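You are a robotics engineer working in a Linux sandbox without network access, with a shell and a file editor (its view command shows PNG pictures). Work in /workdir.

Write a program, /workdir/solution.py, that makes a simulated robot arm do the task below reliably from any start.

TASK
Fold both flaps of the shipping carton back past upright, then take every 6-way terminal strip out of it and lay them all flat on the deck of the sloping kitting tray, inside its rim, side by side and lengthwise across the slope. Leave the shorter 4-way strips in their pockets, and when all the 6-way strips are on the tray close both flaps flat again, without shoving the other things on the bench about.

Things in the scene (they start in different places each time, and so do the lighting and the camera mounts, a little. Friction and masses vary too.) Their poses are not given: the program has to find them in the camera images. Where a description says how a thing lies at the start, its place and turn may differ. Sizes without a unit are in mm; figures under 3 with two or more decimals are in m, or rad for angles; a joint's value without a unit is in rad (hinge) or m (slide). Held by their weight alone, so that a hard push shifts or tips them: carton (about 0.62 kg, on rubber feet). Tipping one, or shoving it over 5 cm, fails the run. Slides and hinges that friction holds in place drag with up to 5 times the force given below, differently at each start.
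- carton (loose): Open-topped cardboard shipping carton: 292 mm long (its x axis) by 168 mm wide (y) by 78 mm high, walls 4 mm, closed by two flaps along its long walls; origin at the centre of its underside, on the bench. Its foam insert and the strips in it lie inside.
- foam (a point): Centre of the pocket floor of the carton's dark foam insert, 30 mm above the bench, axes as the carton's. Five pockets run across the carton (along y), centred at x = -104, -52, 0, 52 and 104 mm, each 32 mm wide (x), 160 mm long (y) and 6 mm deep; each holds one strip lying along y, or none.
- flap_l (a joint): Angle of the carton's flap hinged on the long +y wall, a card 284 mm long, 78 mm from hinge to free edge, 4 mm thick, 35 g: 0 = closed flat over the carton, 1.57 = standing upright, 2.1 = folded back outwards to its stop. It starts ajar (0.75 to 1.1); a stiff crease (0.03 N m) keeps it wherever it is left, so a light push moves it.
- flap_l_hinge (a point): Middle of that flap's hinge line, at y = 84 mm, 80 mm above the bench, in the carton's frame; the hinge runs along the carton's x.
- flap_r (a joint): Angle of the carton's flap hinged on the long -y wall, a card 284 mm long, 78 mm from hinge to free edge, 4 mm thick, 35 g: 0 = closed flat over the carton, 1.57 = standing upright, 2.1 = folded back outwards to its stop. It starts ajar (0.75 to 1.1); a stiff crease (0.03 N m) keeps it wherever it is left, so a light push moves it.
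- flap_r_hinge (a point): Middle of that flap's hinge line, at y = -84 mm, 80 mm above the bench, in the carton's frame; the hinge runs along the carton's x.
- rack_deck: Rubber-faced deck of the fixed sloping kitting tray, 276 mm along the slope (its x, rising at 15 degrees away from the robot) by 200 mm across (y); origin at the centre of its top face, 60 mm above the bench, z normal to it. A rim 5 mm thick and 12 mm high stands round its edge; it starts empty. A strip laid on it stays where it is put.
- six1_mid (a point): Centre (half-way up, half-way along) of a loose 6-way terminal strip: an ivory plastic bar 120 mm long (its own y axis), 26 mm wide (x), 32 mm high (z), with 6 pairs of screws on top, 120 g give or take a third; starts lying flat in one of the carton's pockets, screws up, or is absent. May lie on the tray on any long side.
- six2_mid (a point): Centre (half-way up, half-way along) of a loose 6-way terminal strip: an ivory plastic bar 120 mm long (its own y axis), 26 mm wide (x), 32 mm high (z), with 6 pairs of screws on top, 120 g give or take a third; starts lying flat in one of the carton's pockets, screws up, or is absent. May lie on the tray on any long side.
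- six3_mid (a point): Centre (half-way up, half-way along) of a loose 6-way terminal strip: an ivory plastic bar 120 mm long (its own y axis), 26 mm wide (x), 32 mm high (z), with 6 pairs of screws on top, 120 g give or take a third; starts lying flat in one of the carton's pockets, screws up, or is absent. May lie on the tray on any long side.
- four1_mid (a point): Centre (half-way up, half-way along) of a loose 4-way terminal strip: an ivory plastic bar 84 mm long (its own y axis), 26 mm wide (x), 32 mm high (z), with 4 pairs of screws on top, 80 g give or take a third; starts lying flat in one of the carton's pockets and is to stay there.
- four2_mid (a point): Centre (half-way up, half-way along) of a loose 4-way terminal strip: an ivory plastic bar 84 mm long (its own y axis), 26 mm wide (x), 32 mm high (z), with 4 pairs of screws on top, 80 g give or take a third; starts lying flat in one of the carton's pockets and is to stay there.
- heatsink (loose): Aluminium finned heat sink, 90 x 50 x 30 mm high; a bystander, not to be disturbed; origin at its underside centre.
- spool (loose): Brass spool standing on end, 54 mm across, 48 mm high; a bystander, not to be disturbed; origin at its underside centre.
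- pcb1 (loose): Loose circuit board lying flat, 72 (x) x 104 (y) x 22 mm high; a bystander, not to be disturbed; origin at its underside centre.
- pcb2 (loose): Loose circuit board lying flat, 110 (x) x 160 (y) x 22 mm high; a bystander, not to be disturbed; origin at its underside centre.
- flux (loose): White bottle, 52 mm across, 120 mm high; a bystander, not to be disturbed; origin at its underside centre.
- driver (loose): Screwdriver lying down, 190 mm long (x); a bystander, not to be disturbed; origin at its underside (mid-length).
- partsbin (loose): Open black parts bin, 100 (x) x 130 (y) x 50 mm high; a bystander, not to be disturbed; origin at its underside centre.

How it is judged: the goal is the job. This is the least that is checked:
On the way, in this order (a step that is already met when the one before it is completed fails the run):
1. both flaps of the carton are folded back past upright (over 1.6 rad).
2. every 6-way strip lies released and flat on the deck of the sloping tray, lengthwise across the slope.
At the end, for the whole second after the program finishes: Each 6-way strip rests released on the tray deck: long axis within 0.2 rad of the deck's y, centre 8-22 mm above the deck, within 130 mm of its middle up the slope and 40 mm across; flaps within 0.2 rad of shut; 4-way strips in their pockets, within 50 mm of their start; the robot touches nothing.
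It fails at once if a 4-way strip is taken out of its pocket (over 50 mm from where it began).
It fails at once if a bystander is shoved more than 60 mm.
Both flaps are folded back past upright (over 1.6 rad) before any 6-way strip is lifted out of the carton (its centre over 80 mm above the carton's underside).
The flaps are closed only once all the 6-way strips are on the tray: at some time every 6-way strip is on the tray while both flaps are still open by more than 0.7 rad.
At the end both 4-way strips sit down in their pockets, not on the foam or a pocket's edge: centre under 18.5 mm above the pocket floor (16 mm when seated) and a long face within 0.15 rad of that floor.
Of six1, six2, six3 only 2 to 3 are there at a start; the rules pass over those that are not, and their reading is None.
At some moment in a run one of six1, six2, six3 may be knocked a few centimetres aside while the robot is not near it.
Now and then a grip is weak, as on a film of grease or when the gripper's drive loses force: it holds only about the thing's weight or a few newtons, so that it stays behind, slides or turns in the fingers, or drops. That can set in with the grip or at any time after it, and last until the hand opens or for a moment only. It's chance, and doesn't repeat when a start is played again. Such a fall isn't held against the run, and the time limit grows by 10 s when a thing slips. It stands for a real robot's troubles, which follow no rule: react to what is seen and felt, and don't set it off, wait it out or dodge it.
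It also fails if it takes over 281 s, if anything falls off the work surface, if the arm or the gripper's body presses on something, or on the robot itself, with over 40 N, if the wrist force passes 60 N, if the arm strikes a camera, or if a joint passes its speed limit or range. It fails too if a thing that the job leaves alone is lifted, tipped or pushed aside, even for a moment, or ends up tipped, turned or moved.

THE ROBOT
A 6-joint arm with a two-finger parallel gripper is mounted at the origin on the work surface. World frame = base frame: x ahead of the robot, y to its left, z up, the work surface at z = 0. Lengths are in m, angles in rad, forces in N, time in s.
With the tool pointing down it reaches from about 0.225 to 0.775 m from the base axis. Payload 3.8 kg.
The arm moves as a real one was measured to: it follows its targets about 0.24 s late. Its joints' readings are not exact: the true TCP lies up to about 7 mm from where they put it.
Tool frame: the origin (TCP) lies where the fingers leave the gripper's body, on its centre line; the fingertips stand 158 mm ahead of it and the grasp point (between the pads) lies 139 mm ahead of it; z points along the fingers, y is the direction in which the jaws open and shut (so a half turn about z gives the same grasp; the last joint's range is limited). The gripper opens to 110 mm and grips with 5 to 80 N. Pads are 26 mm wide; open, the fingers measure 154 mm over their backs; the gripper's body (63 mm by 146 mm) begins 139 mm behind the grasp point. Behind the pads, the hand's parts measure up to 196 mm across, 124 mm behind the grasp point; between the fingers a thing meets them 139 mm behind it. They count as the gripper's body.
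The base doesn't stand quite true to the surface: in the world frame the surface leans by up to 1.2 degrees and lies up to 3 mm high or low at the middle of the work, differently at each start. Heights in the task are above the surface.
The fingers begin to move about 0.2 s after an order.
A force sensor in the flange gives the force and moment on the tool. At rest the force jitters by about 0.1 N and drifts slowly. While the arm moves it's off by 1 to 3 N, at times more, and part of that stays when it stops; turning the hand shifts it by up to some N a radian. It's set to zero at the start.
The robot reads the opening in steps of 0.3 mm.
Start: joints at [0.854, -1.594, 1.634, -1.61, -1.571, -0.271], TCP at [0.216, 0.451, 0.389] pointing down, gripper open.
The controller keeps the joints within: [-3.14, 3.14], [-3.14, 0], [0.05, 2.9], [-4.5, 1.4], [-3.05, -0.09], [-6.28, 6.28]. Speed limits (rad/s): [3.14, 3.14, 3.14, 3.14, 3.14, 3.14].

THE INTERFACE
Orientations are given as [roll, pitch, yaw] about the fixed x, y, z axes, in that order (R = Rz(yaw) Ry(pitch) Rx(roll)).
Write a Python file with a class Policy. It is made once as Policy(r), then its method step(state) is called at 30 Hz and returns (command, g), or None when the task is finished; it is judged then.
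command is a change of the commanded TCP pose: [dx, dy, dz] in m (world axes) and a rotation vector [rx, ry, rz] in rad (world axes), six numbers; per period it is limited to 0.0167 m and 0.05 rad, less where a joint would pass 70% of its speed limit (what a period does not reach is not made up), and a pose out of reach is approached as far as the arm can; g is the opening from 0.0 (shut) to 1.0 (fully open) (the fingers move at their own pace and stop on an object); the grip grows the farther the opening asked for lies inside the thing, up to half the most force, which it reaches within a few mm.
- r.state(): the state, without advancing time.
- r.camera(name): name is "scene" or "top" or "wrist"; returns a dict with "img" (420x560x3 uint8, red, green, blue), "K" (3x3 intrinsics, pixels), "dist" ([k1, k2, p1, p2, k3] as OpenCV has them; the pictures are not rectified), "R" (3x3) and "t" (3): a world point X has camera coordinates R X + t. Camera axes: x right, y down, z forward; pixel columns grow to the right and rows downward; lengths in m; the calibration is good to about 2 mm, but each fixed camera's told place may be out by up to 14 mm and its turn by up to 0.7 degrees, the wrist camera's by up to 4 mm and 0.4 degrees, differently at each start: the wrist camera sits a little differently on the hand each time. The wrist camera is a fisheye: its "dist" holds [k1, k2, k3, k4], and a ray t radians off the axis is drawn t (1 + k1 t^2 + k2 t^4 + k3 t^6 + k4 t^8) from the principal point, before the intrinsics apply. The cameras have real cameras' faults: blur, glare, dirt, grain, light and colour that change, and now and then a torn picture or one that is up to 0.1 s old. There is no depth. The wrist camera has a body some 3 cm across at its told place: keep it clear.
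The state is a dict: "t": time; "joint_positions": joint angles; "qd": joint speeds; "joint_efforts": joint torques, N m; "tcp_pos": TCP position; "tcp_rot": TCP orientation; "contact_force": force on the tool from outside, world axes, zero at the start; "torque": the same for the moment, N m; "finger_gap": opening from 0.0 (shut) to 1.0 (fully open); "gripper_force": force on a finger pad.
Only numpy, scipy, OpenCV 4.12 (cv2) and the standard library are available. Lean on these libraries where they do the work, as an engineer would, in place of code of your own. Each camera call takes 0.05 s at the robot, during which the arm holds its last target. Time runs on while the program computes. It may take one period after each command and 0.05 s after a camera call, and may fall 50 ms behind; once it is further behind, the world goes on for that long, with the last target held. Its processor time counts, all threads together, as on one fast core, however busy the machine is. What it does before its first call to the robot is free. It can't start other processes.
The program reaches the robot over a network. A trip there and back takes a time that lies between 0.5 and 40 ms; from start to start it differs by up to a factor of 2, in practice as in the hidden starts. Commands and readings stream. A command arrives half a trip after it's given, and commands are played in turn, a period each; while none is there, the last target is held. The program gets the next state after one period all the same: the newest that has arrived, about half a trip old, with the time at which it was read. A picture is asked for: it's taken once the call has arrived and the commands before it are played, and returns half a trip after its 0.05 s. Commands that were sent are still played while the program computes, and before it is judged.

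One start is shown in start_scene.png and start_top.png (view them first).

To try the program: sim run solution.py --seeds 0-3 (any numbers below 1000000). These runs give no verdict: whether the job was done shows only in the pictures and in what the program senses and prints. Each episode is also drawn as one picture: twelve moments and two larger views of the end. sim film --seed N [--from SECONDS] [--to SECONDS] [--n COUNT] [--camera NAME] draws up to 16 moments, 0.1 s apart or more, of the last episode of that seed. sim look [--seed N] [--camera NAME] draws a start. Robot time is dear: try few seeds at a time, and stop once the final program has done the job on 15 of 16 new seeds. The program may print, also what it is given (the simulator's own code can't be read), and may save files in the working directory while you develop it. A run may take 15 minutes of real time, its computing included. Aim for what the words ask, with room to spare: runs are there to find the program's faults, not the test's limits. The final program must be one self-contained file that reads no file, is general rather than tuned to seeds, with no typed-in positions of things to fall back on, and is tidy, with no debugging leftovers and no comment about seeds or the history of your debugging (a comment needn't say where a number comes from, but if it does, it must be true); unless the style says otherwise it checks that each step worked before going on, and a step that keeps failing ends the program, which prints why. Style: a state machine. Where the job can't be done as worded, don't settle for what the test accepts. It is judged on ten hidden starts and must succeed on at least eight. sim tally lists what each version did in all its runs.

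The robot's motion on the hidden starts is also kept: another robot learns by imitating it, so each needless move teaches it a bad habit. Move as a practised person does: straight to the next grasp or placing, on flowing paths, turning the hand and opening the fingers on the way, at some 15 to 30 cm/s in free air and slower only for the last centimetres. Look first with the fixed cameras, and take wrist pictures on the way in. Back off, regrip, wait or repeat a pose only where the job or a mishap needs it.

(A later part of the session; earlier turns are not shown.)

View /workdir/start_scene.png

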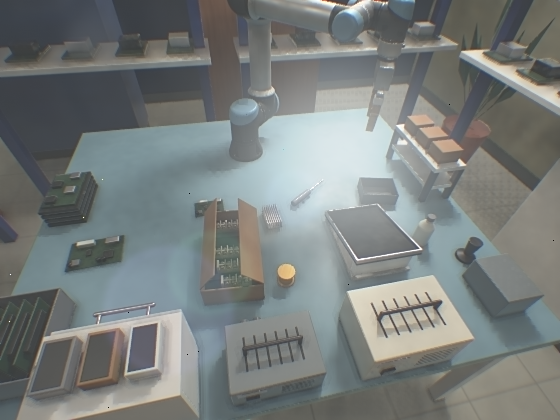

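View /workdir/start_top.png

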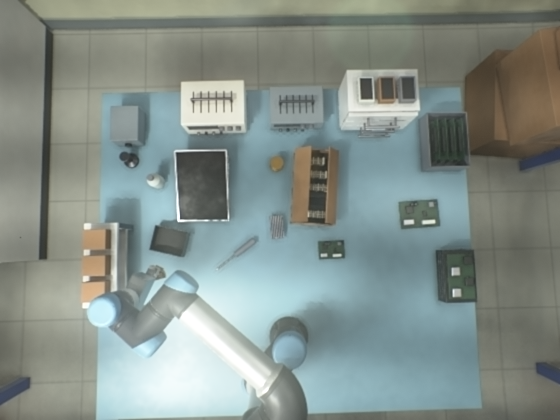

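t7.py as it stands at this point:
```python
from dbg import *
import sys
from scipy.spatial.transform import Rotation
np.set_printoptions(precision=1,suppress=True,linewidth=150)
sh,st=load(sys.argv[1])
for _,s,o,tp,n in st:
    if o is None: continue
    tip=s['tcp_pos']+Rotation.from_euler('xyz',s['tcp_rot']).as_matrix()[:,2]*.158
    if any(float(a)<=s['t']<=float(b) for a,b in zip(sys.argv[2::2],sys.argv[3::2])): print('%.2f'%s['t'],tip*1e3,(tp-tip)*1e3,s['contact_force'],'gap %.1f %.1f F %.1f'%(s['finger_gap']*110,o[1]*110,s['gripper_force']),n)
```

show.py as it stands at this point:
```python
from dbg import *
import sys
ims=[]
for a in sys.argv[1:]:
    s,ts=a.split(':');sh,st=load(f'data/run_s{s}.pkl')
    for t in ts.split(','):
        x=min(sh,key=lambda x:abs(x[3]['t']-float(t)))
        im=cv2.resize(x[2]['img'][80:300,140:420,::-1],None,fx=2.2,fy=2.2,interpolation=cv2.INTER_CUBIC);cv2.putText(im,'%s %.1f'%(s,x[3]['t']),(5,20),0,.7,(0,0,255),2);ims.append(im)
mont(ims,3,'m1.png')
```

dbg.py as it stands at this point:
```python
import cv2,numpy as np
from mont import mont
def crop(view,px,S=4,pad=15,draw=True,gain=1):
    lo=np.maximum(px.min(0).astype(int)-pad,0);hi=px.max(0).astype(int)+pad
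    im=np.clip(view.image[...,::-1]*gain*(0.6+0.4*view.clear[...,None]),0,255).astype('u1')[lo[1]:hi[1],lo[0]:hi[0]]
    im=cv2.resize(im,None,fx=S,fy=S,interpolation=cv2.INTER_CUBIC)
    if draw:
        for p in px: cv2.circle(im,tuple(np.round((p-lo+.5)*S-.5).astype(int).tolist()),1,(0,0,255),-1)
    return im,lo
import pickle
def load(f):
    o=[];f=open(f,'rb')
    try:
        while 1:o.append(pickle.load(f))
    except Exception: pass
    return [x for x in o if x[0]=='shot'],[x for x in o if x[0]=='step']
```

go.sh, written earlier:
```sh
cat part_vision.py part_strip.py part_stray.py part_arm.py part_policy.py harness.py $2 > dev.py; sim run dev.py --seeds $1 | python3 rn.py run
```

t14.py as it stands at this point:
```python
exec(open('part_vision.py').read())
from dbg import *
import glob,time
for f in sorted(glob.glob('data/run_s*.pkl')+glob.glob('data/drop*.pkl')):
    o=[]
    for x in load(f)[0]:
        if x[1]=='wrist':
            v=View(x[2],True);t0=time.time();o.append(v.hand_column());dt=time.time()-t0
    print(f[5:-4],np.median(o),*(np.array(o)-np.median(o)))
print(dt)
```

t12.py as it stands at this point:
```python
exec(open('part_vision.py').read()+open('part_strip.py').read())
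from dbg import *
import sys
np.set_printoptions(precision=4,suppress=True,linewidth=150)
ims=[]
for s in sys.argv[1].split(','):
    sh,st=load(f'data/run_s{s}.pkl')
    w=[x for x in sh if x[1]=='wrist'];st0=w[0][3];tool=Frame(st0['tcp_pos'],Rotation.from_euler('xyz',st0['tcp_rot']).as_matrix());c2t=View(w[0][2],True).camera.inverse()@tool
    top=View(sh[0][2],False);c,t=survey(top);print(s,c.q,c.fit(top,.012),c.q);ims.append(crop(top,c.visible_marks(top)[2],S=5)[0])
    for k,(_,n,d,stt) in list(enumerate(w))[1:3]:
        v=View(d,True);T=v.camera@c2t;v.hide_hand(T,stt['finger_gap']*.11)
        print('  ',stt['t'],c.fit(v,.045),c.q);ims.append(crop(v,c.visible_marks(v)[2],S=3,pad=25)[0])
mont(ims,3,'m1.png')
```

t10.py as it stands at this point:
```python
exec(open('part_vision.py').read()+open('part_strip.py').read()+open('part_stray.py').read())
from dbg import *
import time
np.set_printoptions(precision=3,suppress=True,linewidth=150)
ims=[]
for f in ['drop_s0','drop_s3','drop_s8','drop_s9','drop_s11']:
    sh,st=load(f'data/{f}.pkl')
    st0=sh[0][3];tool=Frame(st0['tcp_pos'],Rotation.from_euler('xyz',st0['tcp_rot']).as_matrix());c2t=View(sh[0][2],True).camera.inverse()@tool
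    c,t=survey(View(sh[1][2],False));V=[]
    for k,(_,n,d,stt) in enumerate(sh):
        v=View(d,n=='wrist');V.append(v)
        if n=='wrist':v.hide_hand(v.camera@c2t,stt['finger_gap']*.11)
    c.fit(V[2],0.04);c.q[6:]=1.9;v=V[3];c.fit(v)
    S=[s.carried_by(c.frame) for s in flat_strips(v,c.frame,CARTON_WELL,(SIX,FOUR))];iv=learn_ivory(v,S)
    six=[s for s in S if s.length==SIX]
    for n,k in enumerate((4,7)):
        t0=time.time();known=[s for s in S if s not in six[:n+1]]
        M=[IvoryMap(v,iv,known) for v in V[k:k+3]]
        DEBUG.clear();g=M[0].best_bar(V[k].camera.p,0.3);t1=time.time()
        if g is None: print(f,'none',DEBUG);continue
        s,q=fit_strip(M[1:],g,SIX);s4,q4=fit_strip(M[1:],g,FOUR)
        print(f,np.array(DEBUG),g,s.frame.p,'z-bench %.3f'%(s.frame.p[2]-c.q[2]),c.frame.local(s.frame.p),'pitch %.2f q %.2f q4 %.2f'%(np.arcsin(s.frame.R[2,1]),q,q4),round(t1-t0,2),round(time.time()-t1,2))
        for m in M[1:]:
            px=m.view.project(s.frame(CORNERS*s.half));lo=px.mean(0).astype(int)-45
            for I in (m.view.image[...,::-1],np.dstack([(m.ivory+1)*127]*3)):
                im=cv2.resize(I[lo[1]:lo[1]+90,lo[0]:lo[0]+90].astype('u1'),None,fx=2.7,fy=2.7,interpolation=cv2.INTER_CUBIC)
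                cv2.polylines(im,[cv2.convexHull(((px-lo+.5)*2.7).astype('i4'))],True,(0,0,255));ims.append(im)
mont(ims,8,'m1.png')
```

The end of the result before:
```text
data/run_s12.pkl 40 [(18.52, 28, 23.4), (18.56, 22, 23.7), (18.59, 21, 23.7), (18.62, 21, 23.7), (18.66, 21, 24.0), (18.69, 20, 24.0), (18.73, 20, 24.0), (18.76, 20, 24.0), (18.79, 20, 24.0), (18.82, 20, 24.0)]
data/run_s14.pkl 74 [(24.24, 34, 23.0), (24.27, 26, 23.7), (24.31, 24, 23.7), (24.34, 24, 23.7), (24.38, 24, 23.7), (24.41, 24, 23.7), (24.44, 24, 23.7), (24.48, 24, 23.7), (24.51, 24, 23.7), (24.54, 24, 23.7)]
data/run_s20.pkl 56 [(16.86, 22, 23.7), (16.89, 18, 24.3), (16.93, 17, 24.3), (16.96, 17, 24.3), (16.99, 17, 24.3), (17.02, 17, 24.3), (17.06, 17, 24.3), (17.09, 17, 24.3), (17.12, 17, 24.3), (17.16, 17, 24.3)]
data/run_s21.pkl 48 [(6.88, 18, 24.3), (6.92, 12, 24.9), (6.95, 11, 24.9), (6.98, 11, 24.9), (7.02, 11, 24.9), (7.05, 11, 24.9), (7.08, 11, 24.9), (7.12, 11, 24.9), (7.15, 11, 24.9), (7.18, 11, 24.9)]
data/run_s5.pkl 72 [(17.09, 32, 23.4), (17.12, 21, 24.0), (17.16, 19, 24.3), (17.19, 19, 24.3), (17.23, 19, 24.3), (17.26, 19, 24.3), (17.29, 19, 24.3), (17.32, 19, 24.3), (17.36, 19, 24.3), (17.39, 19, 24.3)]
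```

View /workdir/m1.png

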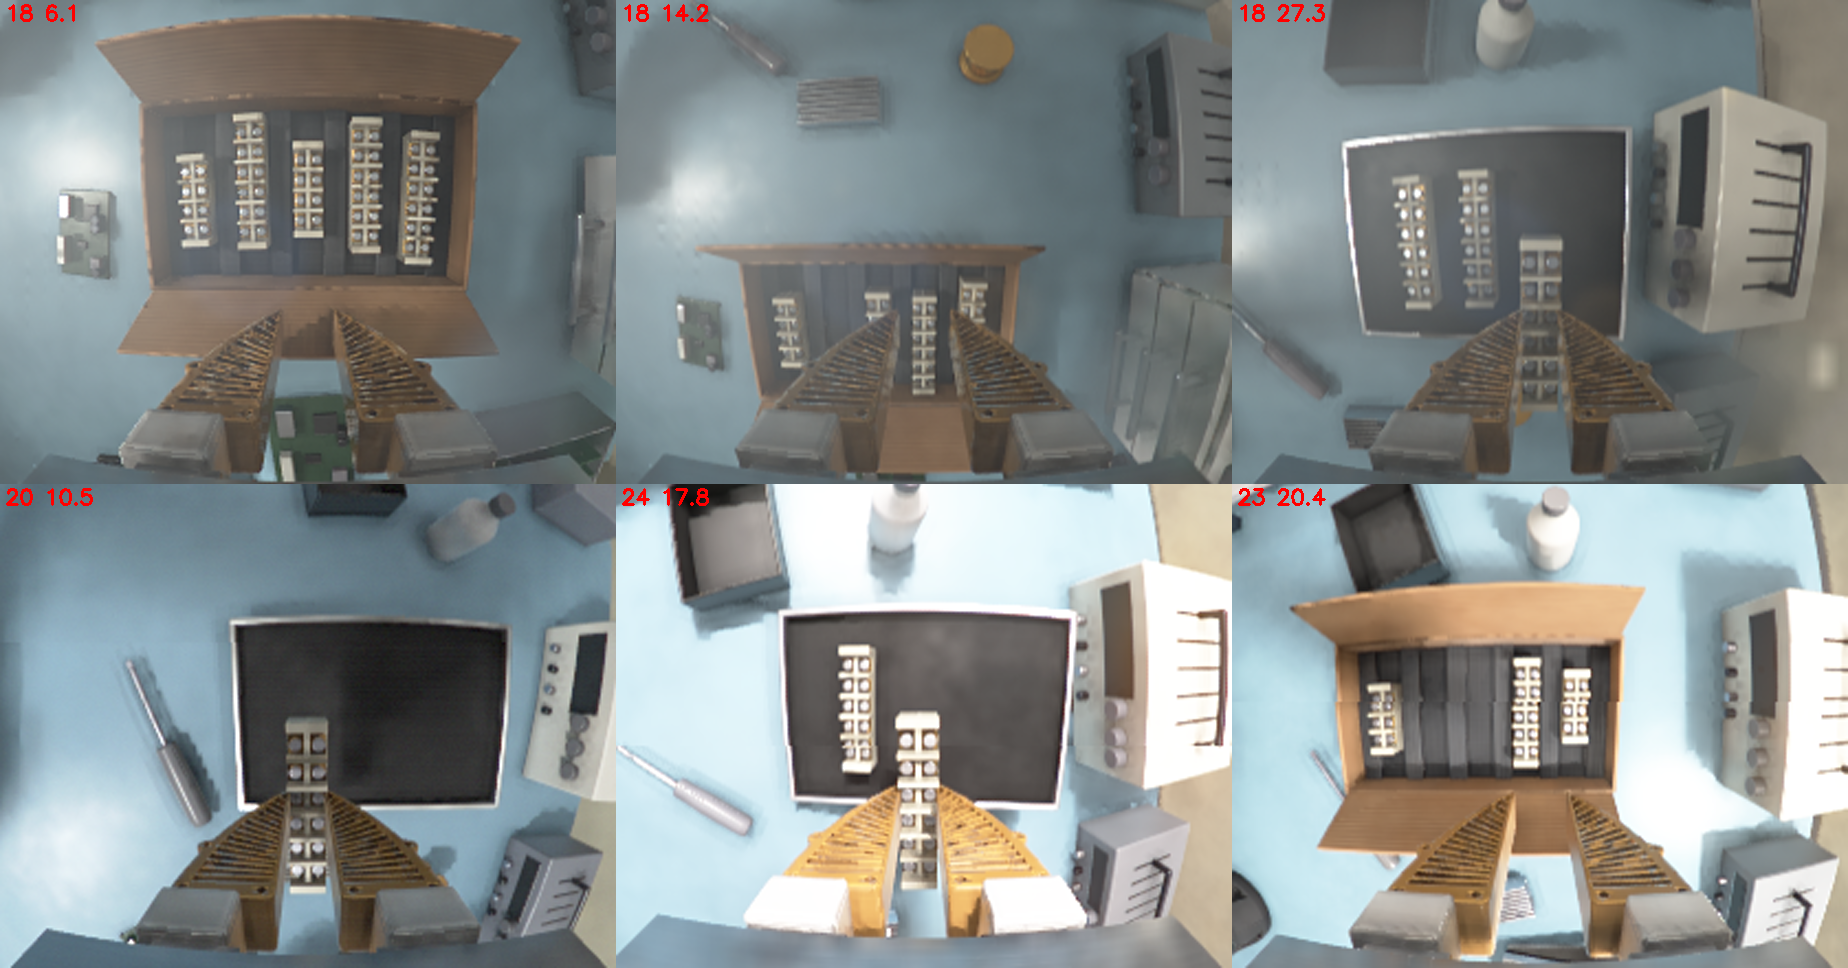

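```bash
cd /workdir; python3 t7.py data/run_s21.pkl 8.3 9.9 | awk 'NR%3==0'; cat > inject.py <<'E'
_I=dict(n=0,t0=None,at=None,rng=None)
def inject(p,st,o):
    I=_I
    if p.state in (State.CARRY,State.PLACE):
        if I['t0'] is None:
            if I['rng'] is None: I['rng']=np.random.default_rng()
            I['t0']=st['t'];I['n']+=1
            T=1.7+abs(p.tray.q[1]-p.carton.q[1])/0.28
            I['at']=I['rng'].uniform(0.0,T-0.3) if I['n'] in (1,3) else 99
            if I['at']<99: print('INJECT',round(I['at'],2),'of',round(T,2))
        if I['at']<st['t']-I['t0']<I['at']+0.22: return o[0],(p.arm.held_width+0.005)/STROKE
    else: I['t0']=None
    return o
E
sed -i "s/^print(o)/print(re.sub(r'np.float\\\\d+|array','',o))/" brief.py; bash go.sh 30,31,32,33,34,35 inject.py
```

```text
8.38 [515.  -16.3 175.2] [ 27.5 -53.5 -33.3] [ 2.5  0.4 -1. ] gap 24.9 14.0 F 10.8 State.CARRY
8.48 [526.4 -37.2 162.6] [ 20.9 -39.1 -29.1] [-0.9 -0.6  0.2] gap 24.9 24.7 F 10.8 State.PLACE
8.63 [538.8 -61.  146.7] [ 13.3 -15.3 -29.5] [ 0.4 -0.4 -2. ] gap 24.9 24.7 F 10.8 State.PLACE
8.73 [544.2 -69.2 137.5] [ 12.1  -7.4 -35. ] [-0.2  0.2 -0.9] gap 24.9 24.7 F 10.8 State.PLACE
8.83 [549.1 -73.2 125.4] [ 10.9  -3.8 -36.8] [ 0.1 -0.6 -0.6] gap 24.9 24.7 F 11.8 State.PLACE
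8.93 [553.5 -75.2 111.9] [  9.   -2.1 -32.6] [ 0.8 -0.2  0.5] gap 24.9 24.7 F 11.2 State.PLACE
9.03 [557.2 -76.3  98.7] [  7.   -1.2 -26. ] [ 0.5  0.1 -0.5] gap 24.9 24.7 F 11.1 State.PLACE
9.13 [560.2 -76.9  87.9] [  5.7  -0.8 -21.6] [ 0.4  0.8 -0.4] gap 24.9 24.7 F 11.1 State.PLACE
9.23 [562.5 -77.3  79.1] [  4.5  -0.6 -17. ] [ 0.7  2.1 -0.5] gap 24.9 24.7 F 11.1 State.PLACE
9.33 [564.5 -77.5  71.8] [ 2.6 -0.3 -9.7] [0.4 0.6 0.2] gap 24.9 24.7 F 11.1 State.PLACE
9.43 [565.6 -77.7  66.8] [ 1.4 -0.2 -4.7] [ 0.6  0.4 -0.4] gap 24.9 36.0 F 11.1 State.PLACE
9.53 [566.3 -77.8  64.3] [ 0.7 -0.1 -2.1] [ 1.   0.5 -0. ] gap 24.9 36.0 F 11.1 State.PLACE
9.63 [566.7 -77.8  63. ] [ 0.4 -0.1 -0.9] [ 0.6  0.4 -0.4] gap 24.9 36.0 F 11.1 State.PLACE
9.73 [566.9 -77.8  62.5] [-1.   0.1  4. ] [0.3 1.1 1.2] gap 34.4 36.0 F 0.0 State.PLACE
9.83 [566.8 -77.8  62.9] [-4.2  0.5 16.1] [ 0.6  0.5 -0. ] gap 35.7 36.0 F 0.0 State.PLACE

seed 30: ran (25.04 s, 0.09 s of it whil{'wrist_N': 22.31, 'joint_speed': 0.29}
    SU0.0 AP0.0 OPfla1.7 TAsto4.5 GR4.7 CA6.5 [INJECT 2.78 of 3.26] <T 0.97 10> PL8.8 [trouble 0.04459980642423034 [-2.03  -1.676 -1.555] [-0.06   0.     0.029]] CHtra10.1 CObac10.1 GR11.9 CA13.4 PL15.8 CHtra17.6 CObac17.6 CLfla19.0 FIche23.6 [Done: 2 six-way strips lie on the tray and the carton is closed.]
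seed 31: ran (49.64 s, 0.24 s of it whil{'wrist_N': 26.52, 'joint_speed': 0.36}
    SU0.0 AP0.0 <C 0.75 17> OPfla3.1 TAsto5.9 <C 0.77 1> GR7.8 CA9.7 [INJECT 1.76 of 2.81] <T 0.65 6> PL11.6 [trouble 0.004201823612675071 [-1.002  1.429 -0.533] [-0.055 -0.031  0.096]] CHtra12.5 <T 0.62 2> <T 1.00 5> SE13.6 [0.67146474] [stray [ 0.354  0.139 -0.272] [0.346 0.141 0.02 ] -0.04432175048932979 0.3289794816035779] [0.4317702] [stray [ 0.366  0.179 -0.272] [0.346 0.139 0.025] -3.9346486424913314e-05 0.4205211815991966] [adopt [0.346 0.139 0.021] [-0.192 -0.01   0.006] [-0.157  0.319  0.02 ]] [('grasp', (0.009000000000000008), (0.24), (0.048, (0.0), 0.006, True), ([ 0.   ,  0.   , -0.006]), (0.0))] GR18.8 CA22.5 <T 0.85 5> PL23.7 CHtra25.7 CObac25.7 <C 0.95 9> GR27.5 CA29.1 [INJECT 2.16 of 2.82] <T 0.71 2> PL31.0 [trouble 0.0 [-1.536 -0.078  0.901] [ 0.001 -0.001  0.059]] CHtra32.2 <T 0.60 1> CObac32.2 TAsto34.0 GR34.7 CA36.5 <T 0.13 5> <T 0.65 0> PL38.8 CHtra40.7 <T 0.68 0> CObac40.7 TAsto42.5 CLfla43.2 FIche48.2 [Done: 3 six-way strips lie on the tray and the carton is closed.]
seed 32: ran (29.54 s, 0.08 s of it whil{'wrist_N': 6.47, 'joint_speed': 0.31}
    SU0.0 AP0.0 OPfla3.2 TAsto5.9 GR6.0 CA7.7 [INJECT 2.84 of 3.17] PL10.1 [trouble 0.021441219141706824 [ 1.106 -1.023  0.138] [-0.06  -0.     0.029]] CHtra11.4 CObac11.4 TAsto13.1 GR13.9 CA15.5 PL17.9 CHtra19.8 CObac19.8 GR21.5 CA23.0 [INJECT 1.02 of 3.17] [A strip has slipped out of the fingers.] SE24.5 [0.92236155] [stray [0.529 0.171 0.042] [0.532 0.162 0.06 ] -0.09401677854023932 0.8036700377140901] [adopt [0.534 0.162 0.054] [-0.116  0.022  0.015] [0.059 0.433 0.048]] CHtra28.0 <T 0.33 3> <T 0.33 3> <T 0.35 3> <T 0.35 3> [Stopped in CHECK_TRAY: the tray cannot be made out.]
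seed 33: ran (54.13 s, 0.39 s of it whil{'wrist_N': 22.18, 'joint_speed': 0.31}
    SU0.0 AP0.0 OPfla3.2 TAsto6.0 GR6.2 CA8.0 [INJECT 0.28 of 3.4] [A strip has slipped out of the fingers.] SE8.8 [0.6073507] [stray [ 0.375 -0.243 -0.115] [ 0.375 -0.235  0.062] -0.05403929858177984 0.526452176280761] [adopt [ 0.375 -0.235  0.055] [-0.13  -0.473  0.023] [-0.107 -0.005  0.049]] [('grasp', (0.0046846710088999394), (9.99609375), (0.048, (0.0), -0.002, True), ([0.   , 0.   , 0.002]), (-0.19866933079506127))] GR11.6 CA15.4 PL18.0 [trouble 7.318337248871103 [ 2.184 -2.277 10.732] [-0.059  0.     0.02 ]] CHtra20.1 CObac20.1 GR22.0 CA23.5 [INJECT 0.25 of 3.4] [A strip has slipped out of the fingers.] SE24.3 [0.8482435] [stray [ 0.534 -0.234 -0.115] [ 0.535 -0.231  0.052] 0.06579041150610689 0.6368329922633856] [adopt [ 0.535 -0.231  0.054] [ 0.025 -0.47  -0.018] [0.053 0.008 0.049]] [('grasp', (0.005312919448366512), (8.6425), (0.04, (0.0), 0.006, True), ([-0.   ,  0.   , -0.006]), (-1.3287273898748722e-18))] GR27.1 CA30.8 <T 0.00 2> PL33.8 [trouble 10.402862951159477 [-13.952  -3.022  15.915] [-0.     0.     0.013]] CHtra36.0 CObac36.9 TAsto38.6 GR39.6 CA41.4 PL43.9 CHtra45.7 CObac45.7 CLfla48.1 FIche52.7 [Done: 3 six-way strips lie on the tray and the carton is closed.]
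seed 34: ran (24.52 s, 0.07 s of it whil{'wrist_N': 6.97, 'joint_speed': 0.3}
    SU0.0 AP0.0 OPfla1.9 TAsto4.7 GR4.8 CA6.5 [INJECT 2.74 of 3.15] <T 1.00 6> PL8.7 [trouble 0.04595758393406868 [ 2.672 -1.283 -0.824] [-0.06   0.     0.033]] CHtra10.0 CObac10.0 GR11.7 CA13.2 PL15.4 CHtra17.2 CObac17.2 CLfla18.4 FIche23.1 [Done: 2 six-way strips lie on the tray and the carton is closed.]
seed 35: ran (28.42 s, 0.07 s of it whil{'wrist_N': 6.97, 'joint_speed': 0.31}
    SU0.0 AP0.0 OPfla3.3 TAsto6.1 GR6.2 CA7.9 [INJECT 3.09 of 3.53] <T 1.00 7> PL10.4 [trouble 0.08648036979138851 [-0.018  0.693  0.036] [-0.06  -0.     0.025]] CHtra11.8 CObac11.8 GR13.8 CA15.3 PL17.9 CHtra19.7 CObac19.7 <C 0.71 2> CLfla22.2 FIche27.0 [Done: 2 six-way strips lie on the tray and the carton is closed.]
30 [[4.1, 'OPEN_FLAPS', 14], [6.6, 'CARRY', 9], [9.6, 'PLACE', 28]]
31 [[4.0, 'OPEN_FLAPS', 10], [5.4, 'OPEN_FLAPS', 18], [9.7, 'CARRY', 10], [24.9, 'PLACE', 29], [29.1, 'CARRY', 9]]
32 []
33 [[4.1, 'OPEN_FLAPS', 10], [8.1, 'CARRY', 9], [19.1, 'PLACE', 12], [35.1, 'PLACE', 25]]
34 [[4.2, 'OPEN_FLAPS', 8]]
35 [[5.6, 'OPEN_FLAPS', 11]]
```

```bash
cd /workdir; python3 show.py 31:6.0,12.5,15.5,17.5,33.9,38.5,42.4 32:28.1,13.1; grep -A200 "^seed 31" last.txt | sed '/^seed 32/q' | grep -E "r0.00|still|TAKE|sight Carton" | cut -c1-230 | sed 's/np.float32//g'; grep -A40 "^seed 32" last.txt | grep still;  grep -A80 "^seed 33" last.txt | grep still
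```

View /workdir/m1.png

```text
      sight Carton 0.75 [-14.128  -8.804   4.942] [-0.005 -0.005 -0.015  0.897  0.756] False
    5.9 TAKE_STOCK
      sight Carton 0.89 [0.278 0.906 0.123] [-0.003 -0.021 -0.013  1.899  1.931] True
         120 x-2 y-10 a0.00 r0.00 q0.86 m42| 120 x-53 y-0 a0.03 r0.00 q0.91 m50| 84 x-106 y3 a0.01 r0.00 q0.88 m30| 120 x104 y2 a-0.01 r0.00 q0.58 m41| 84 x50 y4 a0.02 r0.00 q0.28 m30|
      sight Carton 0.87 [0.015 0.194 0.09 ] [-0.002 -0.019 -0.014  1.898  1.947] True
         120 x-54 y-1 a0.02 r0.00 q0.91 m50| 120 x-2 y-11 a-0.00 r0.00 q0.82 m42| 84 x-104 y3 a0.02 r0.00 q0.89 m30| 120 x101 y2 a0.04 r0.00 q0.58 m42| 84 x50 y4 a0.01 r0.00 q0.31 m29|
      sight Carton 0.77 [-0.507 -0.017  0.733] [-0.003 -0.017 -0.012  1.886  1.992] True
         120 x-54 y-2 a0.03 r0.00 q0.91 m48| 84 x-104 y2 a0.02 r0.00 q0.88 m33| 120 x-2 y-13 a-0.00 r0.00 q0.69 m17| 120 x103 y1 a0.05 r0.00 q0.86 m48| 84 x50 y2 a-0.00 r0.00 q0.47 m34|
      sight Carton 0.91 [ 0.432  0.407 -1.256] [-0.002 -0.018 -0.013  1.902  1.968] True
         120 x-2 y-11 a-0.03 r0.00 q0.92 m42| 120 x-52 y-1 a0.01 r0.00 q0.91 m49| 84 x52 y2 a0.00 r0.00 q0.71 m34| 84 x-106 y2 a0.00 r0.00 q0.89 m33| 84 x104 y-17 a0.03 r0.00 q0.53 m8|
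         120 x-61 y3 a0.03 r0.00 q0.91 m0|
      sight Carton 0.95 [-0.106 -8.749  2.742] [-0.    -0.002 -0.011  1.899  1.968] False
      sight Carton 0.90 [-0.143  0.22   1.871] [-0.003 -0.008 -0.01   1.886  2.193] True
         ('still', (0.9797742), (0.8845102), (-1.0), (-1.0))
         120 x-91 y4 a0.02 r0.00 q0.76 m0| 120 x-51 y-6 a-0.04 r0.00 q0.85 m0|
      sight Carton 0.89 [-0.095 -1.183 -1.613] [-0.002 -0.017 -0.013  1.891  1.954] False
         84 x-106 y2 a0.00 r0.00 q0.88 m30| 120 x103 y1 a0.03 r0.00 q0.40 m8| 84 x50 y2 a0.02 r0.00 q0.38 m33|
    34.0 TAKE_STOCK
      sight Carton 0.89 [ 0.242 -0.109 -0.381] [-0.002 -0.017 -0.014  1.895  1.976] True
         84 x-106 y2 a0.00 r0.00 q0.88 m33| 120 x103 y2 a-0.03 r0.00 q0.69 m29| 84 x50 y2 a0.03 r0.00 q0.48 m33|
         120 x-1 y0 a0.00 r0.00 q0.91 m0| 120 x-87 y4 a0.01 r0.00 q0.75 m0| 120 x-47 y-7 a-0.00 r0.00 q0.86 m0|
      sight Carton 0.89 [-0.353 -0.673 -0.646] [-0.003 -0.017 -0.013  1.884  1.959] False
         84 x-106 y2 a0.00 r0.00 q0.88 m30| 84 x50 y2 a0.02 r0.00 q0.52 m33|
    42.5 TAKE_STOCK
      sight Carton 0.89 [0.06  0.176 0.221] [-0.002 -0.017 -0.014  1.898  1.978] True
         84 x-106 y2 a0.00 r0.00 q0.89 m33| 84 x50 y2 a0.03 r0.00 q0.60 m33|
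      sight Carton 0.90 [-0.278 -0.14   0.128] [-0.003 -0.004 -0.015  0.063  0.103] False
         ('still', np.float32(0.5550204), np.float32(0.29657167), np.float32(-1.0), np.float32(-1.0))
         ('still', np.float32(0.9313841), np.float32(0.8207875), np.float32(-1.0), np.float32(-1.0))
         ('still', np.float32(0.8237333), np.float32(0.9643783), np.float32(-1.0), np.float32(-0.99980867))
         ('still', np.float32(0.44828907), np.float32(0.10575028), np.float32(-1.0), np.float32(-1.0))
```

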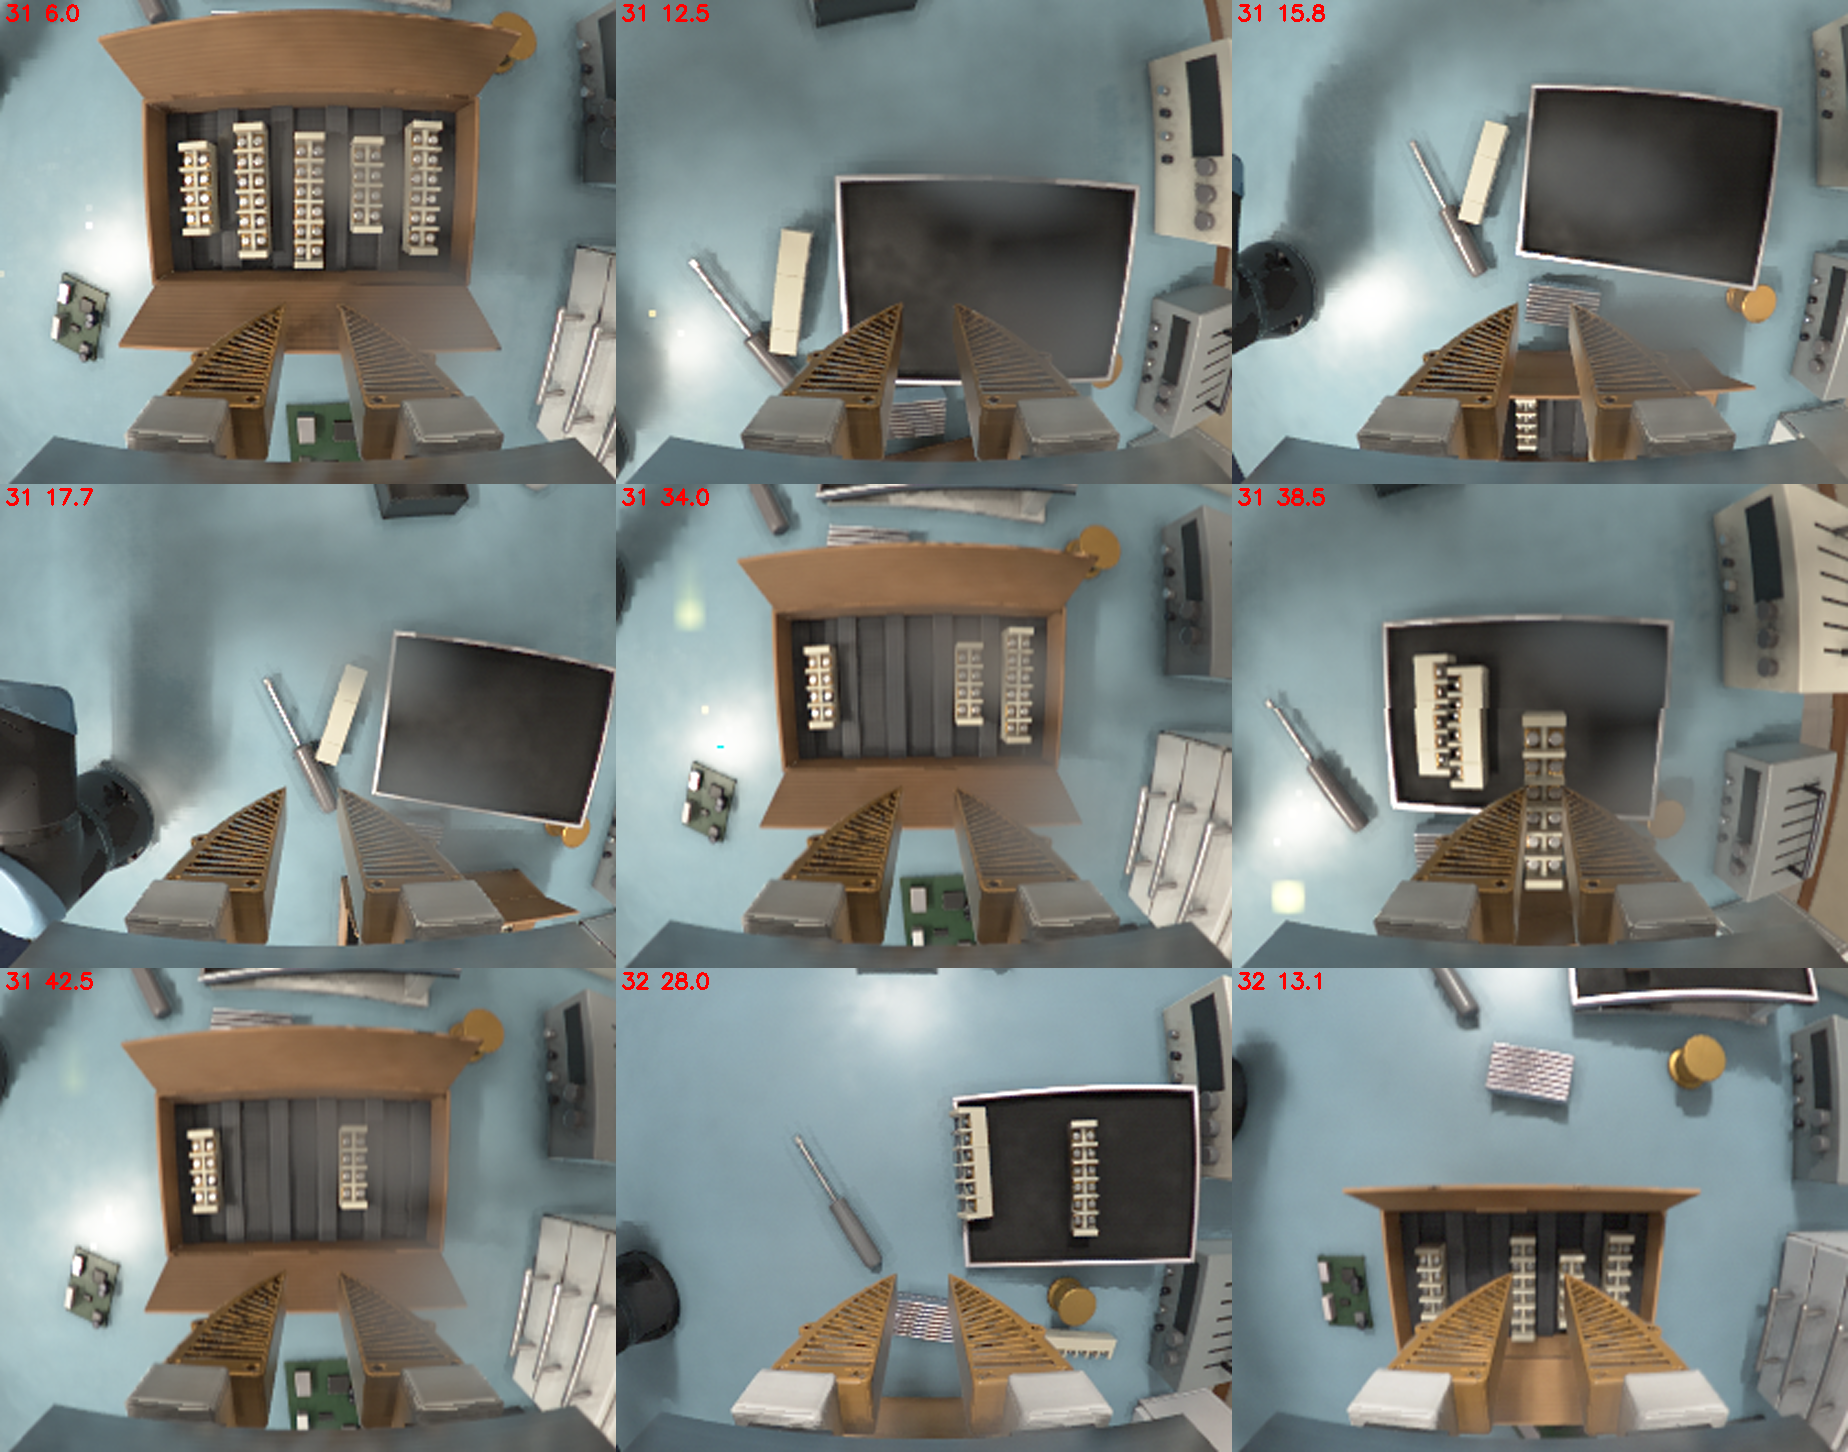

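```bash
cd /workdir; python3 t7.py data/run_s31.pkl 3.7 4.2 5.1 5.7; echo; python3 t7.py data/run_s30.pkl 3.8 4.3;  grep -A6 -E "^seed (31|30)" last.txt | grep sight
cat > t16.py <<'E'
exec(open('part_vision.py').read()+open('part_strip.py').read()+open('part_stray.py').read())
from dbg import *
import sys
np.set_printoptions(precision=3,suppress=True,linewidth=150)
ims=[]
for a in sys.argv[1:]:
    s,ts=a.split(':');sh,st=load(f'data/{s}.pkl');w=[x for x in sh if x[1]=='wrist']
    st0=w[0][3];tool=Frame(st0['tcp_pos'],Rotation.from_euler('xyz',st0['tcp_rot']).as_matrix());c2t=View(w[0][2],True).camera.inverse()@tool
    c,t=survey(View([x for x in sh if x[1]=='top'][0][2],False))
    def V(x):
        v=View(x[2],True);v.hide_hand(v.camera@c2t,x[3]['finger_gap']*.11);return v
    c.fit(V(w[1]),0.045);c.q[6:]=1.9;v=V(w[2]);c.fit(v)
    S=[s.carried_by(c.frame) for s in flat_strips(v,c.frame,CARTON_WELL,(SIX,FOUR))];iv=learn_ivory(v,S);print(iv)
    for t in ts.split(','):
        m=IvoryMap(V(min(w,key=lambda x:abs(x[3]['t']-float(t)))),iv,[])
        g=m.best_bar(m.view.camera.p,.3)
        if g is not None:
            p=m.view.project([g[0],g[1],.03]).astype(int);print('  ',DEBUG[-1],m.view.smooth()[p[1],p[0]],tint(m.view.smooth()[p[1],p[0]]))
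        ims+=[cv2.resize(x[90:270,160:400].astype('u1'),None,fx=1.9,fy=1.9) for x in (m.view.image[...,::-1],np.dstack([(m.ivory+1)*127]*3))]
mont(ims,4,'m1.png')
E
python3 t16.py run_s31:14.8,15.8,17.7 run_s32:28 drop_s0:10.5,17 drop_s9:17 drop_s11:11 run_s33:10 run_s6:13.9
```

View /workdir/m1.png

```text
3.71 [ 500.7 -175.   145.4] [ -1.8  12.4 -19.2] [-1.6 -0.9  0.2] gap 36.0 36.0 F 0.0 State.OPEN_FLAPS
3.74 [ 500.3 -174.5  140.9] [ -1.4  16.3 -12.5] [-0.5 -0.2  0.6] gap 36.0 36.0 F 0.0 State.OPEN_FLAPS
3.77 [ 499.9 -173.8  137.3] [-0.9 19.7 -6.2] [-1.7  0.1 -0.2] gap 36.0 36.0 F 0.0 State.OPEN_FLAPS
3.81 [ 499.5 -172.5  134.4] [-0.5 22.8 -1. ] [-2.1 -1.4 -0.4] gap 36.0 36.0 F 0.0 State.OPEN_FLAPS
3.84 [ 499.3 -170.8  132.4] [-0.3 25.5  3.1] [-1.6 -0.8 -1. ] gap 36.0 36.0 F 0.0 State.OPEN_FLAPS
3.88 [ 499.2 -168.5  131.3] [-0.1 27.8  6. ] [-2.2  0.2 -0.6] gap 36.0 36.0 F 0.0 State.OPEN_FLAPS
3.91 [ 499.1 -165.8  130.9] [ 0.1 29.8  7.9] [-0.8  0.4 -1.3] gap 36.0 36.0 F 0.0 State.OPEN_FLAPS
3.94 [ 499.1 -162.9  131.1] [ 0.1 31.6  8.9] [-2.9 -0.5 -0.5] gap 36.0 36.0 F 0.0 State.OPEN_FLAPS
3.98 [ 499.1 -159.8  131.7] [ 0.2 33.4  9.1] [-2.7 -6.2  3.3] gap 36.0 36.0 F 3.1 State.OPEN_FLAPS
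4.01 [ 499.3 -156.8  133. ] [ 0.1 35.4  8.5] [-1.8 -7.8  6.4] gap 36.0 36.0 F 3.6 State.OPEN_FLAPS
4.04 [ 499.5 -153.3  134.2] [ 0.  36.7  7.6] [-1.2 -6.2  4.4] gap 36.0 36.0 F 2.9 State.OPEN_FLAPS
4.08 [ 499.6 -149.1  135.3] [-0.  37.4  6.7] [-1.2 -5.7  3.4] gap 36.0 36.0 F 2.2 State.OPEN_FLAPS
4.11 [ 499.6 -144.8  136.4] [-0.  38.   5.7] [-1.2 -3.3  3.1] gap 36.0 36.0 F 1.8 State.OPEN_FLAPS
4.14 [ 499.7 -140.3  137.4] [ 0.  38.5  4.7] [-2.6 -4.2  1.5] gap 36.0 36.0 F 1.6 State.OPEN_FLAPS
4.17 [ 499.7 -135.8  138.3] [ 0.  38.7  3.8] [-2.  -2.3  1.8] gap 36.0 36.0 F 1.5 State.OPEN_FLAPS
5.11 [ 499.8 -155.   122.9] [ -1.5 -46.3  -0.2] [-2.3  1.5 -1.7] gap 36.0 36.0 F 0.0 State.OPEN_FLAPS
5.14 [ 499.6 -161.6  121.4] [ -1.4 -43.5   4.3] [-1.1  0.7 -1.9] gap 36.0 36.0 F 0.0 State.OPEN_FLAPS
5.17 [ 499.4 -167.7  120.5] [ -1.3 -41.3   8.1] [-0.6 -0.4 -2.6] gap 36.0 36.0 F 0.0 State.OPEN_FLAPS
5.21 [ 499.3 -173.6  120.2] [ -1.2 -39.6  11.1] [-0.9  0.1 -2.7] gap 36.0 36.0 F 0.0 State.OPEN_FLAPS
5.24 [ 499.1 -179.1  120.4] [ -1.1 -38.4  13.3] [-2.4 -1.4 -2. ] gap 36.0 36.0 F 0.0 State.OPEN_FLAPS
5.28 [ 499.  -184.3  121.2] [ -1.1 -37.6  14.6] [-1.9 -0.7 -0.3] gap 36.0 36.0 F 0.0 State.OPEN_FLAPS
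5.31 [ 498.9 -189.3  122.4] [ -1.1 -37.2  15.2] [-1.9  0.7 -0.9] gap 36.0 36.0 F 0.0 State.OPEN_FLAPS
5.34 [ 498.8 -194.1  124. ] [ -1.1 -37.   15.2] [-1.9  0.1 -0.8] gap 36.0 36.0 F 0.0 State.OPEN_FLAPS
5.38 [ 498.8 -198.5  125.7] [ -1.1 -37.4  14.7] [-1.7  9.9  5.6] gap 36.0 36.0 F 4.7 State.OPEN_FLAPS
5.41 [ 498.9 -202.4  127.7] [ -1.3 -38.3  13.6] [-4.2 13.6 11.4] gap 36.0 36.0 F 6.2 State.OPEN_FLAPS
5.44 [ 498.8 -206.9  129.7] [ -1.3 -38.7  12.3] [-2.3  8.7  6.2] gap 36.0 36.0 F 3.8 State.OPEN_FLAPS
5.47 [ 498.7 -211.6  131.5] [ -1.3 -38.8  10.9] [-1.2  6.6  6.5] gap 36.0 36.0 F 3.1 State.OPEN_FLAPS
5.51 [ 498.7 -216.4  133.4] [ -1.4 -38.9   9.4] [-1.8  6.9  6.3] gap 36.0 36.0 F 3.7 State.OPEN_FLAPS
5.54 [ 498.7 -221.   135. ] [ -1.4 -39.2   8. ] [-0.3  5.8  4. ] gap 36.0 36.0 F 1.9 State.OPEN_FLAPS
5.58 [ 498.5 -225.9  136.4] [ -1.3 -39.2   6.6] [-1.6  4.9  3.3] gap 36.0 36.0 F 1.5 State.OPEN_FLAPS
5.61 [ 498.4 -230.6  137.6] [ -1.3 -39.2   5.4] [-1.8  4.2  3.4] gap 36.0 36.0 F 1.4 State.OPEN_FLAPS
5.64 [ 498.3 -235.4  138.8] [ -1.3 -38.1   4.3] [-1.4  5.5  2.7] gap 36.0 36.0 F 1.3 State.OPEN_FLAPS
5.67 [ 498.3 -240.3  139.7] [ -1.2 -36.    3.4] [-1.4  3.9  2.6] gap 36.0 36.0 F 1.2 State.OPEN_FLAPS

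3.82 [500.8 329.2 123.9] [ -0.1 -48.6   0.4] [-0.2 -1.4 -0.1] gap 36.0 36.0 F 0.0 State.OPEN_FLAPS
3.85 [500.9 322.3 122.7] [ -0.1 -45.8   4.2] [-0.8 -1.3 -0.4] gap 36.0 36.0 F 0.0 State.OPEN_FLAPS
3.88 [500.9 315.7 122.1] [ -0.1 -43.6   7.4] [-2.7 -0.7 -0.2] gap 36.0 36.0 F 0.0 State.OPEN_FLAPS
3.92 [501.  309.5 121.9] [ -0.1 -41.8   9.8] [-2.1 -1.6 -0.2] gap 36.0 36.0 F 0.0 State.OPEN_FLAPS
3.95 [501.  303.6 122.2] [ -0.1 -40.6  11.3] [-0.8 -1.5 -0.5] gap 36.0 36.0 F 0.0 State.OPEN_FLAPS
3.98 [501.  298.1 122.9] [ -0.  -39.8  12.2] [-0.6 -1.2 -0. ] gap 36.0 36.0 F 0.0 State.OPEN_FLAPS
4.02 [501.1 292.8 124. ] [  0.  -39.4  12.4] [-0.5 -1.3  0.6] gap 36.0 36.0 F 0.0 State.OPEN_FLAPS
4.05 [501.1 287.8 125.4] [  0.  -39.2  12. ] [-2.1 -1.4 -0.6] gap 36.0 36.0 F 0.0 State.OPEN_FLAPS
4.08 [501.3 283.2 127. ] [ -0.  -39.6  11. ] [-2.4  6.8  6.4] gap 36.0 36.0 F 4.5 State.OPEN_FLAPS
4.12 [501.4 278.8 128.9] [ -0.1 -40.2   9.6] [-1.8  5.6  3.9] gap 36.0 36.0 F 3.3 State.OPEN_FLAPS
4.15 [501.6 274.1 130.6] [ -0.2 -40.5   8.1] [-3.5  8.3 11.4] gap 36.0 36.0 F 6.8 State.OPEN_FLAPS
4.18 [501.7 269.3 132.3] [ -0.2 -40.7   6.6] [-1.2  2.8  3.7] gap 36.0 36.0 F 2.1 State.OPEN_FLAPS
4.22 [501.7 264.1 133.4] [ -0.2 -40.5   5.5] [-0.3  3.4  2.7] gap 36.0 36.0 F 1.7 State.OPEN_FLAPS
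4.25 [501.7 259.1 134.4] [ -0.  -40.3   4.5] [-0.7  3.4  3.1] gap 36.0 36.0 F 1.5 State.OPEN_FLAPS
4.28 [501.8 254.1 135.4] [ -0.  -39.2   3.5] [-0.7  1.5  3.3] gap 36.0 36.0 F 1.3 State.OPEN_FLAPS
      sight Carton 0.90 [18.694  5.673  1.617] [ 0.001 -0.007  0.018  0.849  0.87 ] False
      sight Carton 0.75 [-14.128  -8.804   4.942] [-0.005 -0.005 -0.015  0.897  0.756] False
[0.078 0.153]
   0.63495517 [233.405 223.855 196.488] [0.04  0.126]
   0.50728273 [238.098 229.49  203.922] [0.036 0.114]
   0.42366102 [238.269 229.52  203.787] [0.036 0.115]
[0.066 0.129]
   0.91078234 [199.943 188.035 163.086] [0.059 0.136]
[0.029 0.039]
   0.68779737 [254.996 254.989 253.502] [0.    0.006]
   0.82645434 [230.231 224.394 220.386] [0.025 0.017]
[0.042 0.068]
   0.8643995 [227.618 221.229 209.32 ] [0.027 0.053]
[0.048 0.105]
   0.76605695 [232.198 228.347 212.832] [0.016 0.068]
[0.052 0.121]
   0.87000877 [133.588 118.817  95.167] [0.11  0.206]
[0.043 0.08 ]
   0.77796733 [77.126 70.571 65.883] [0.08  0.062]
```

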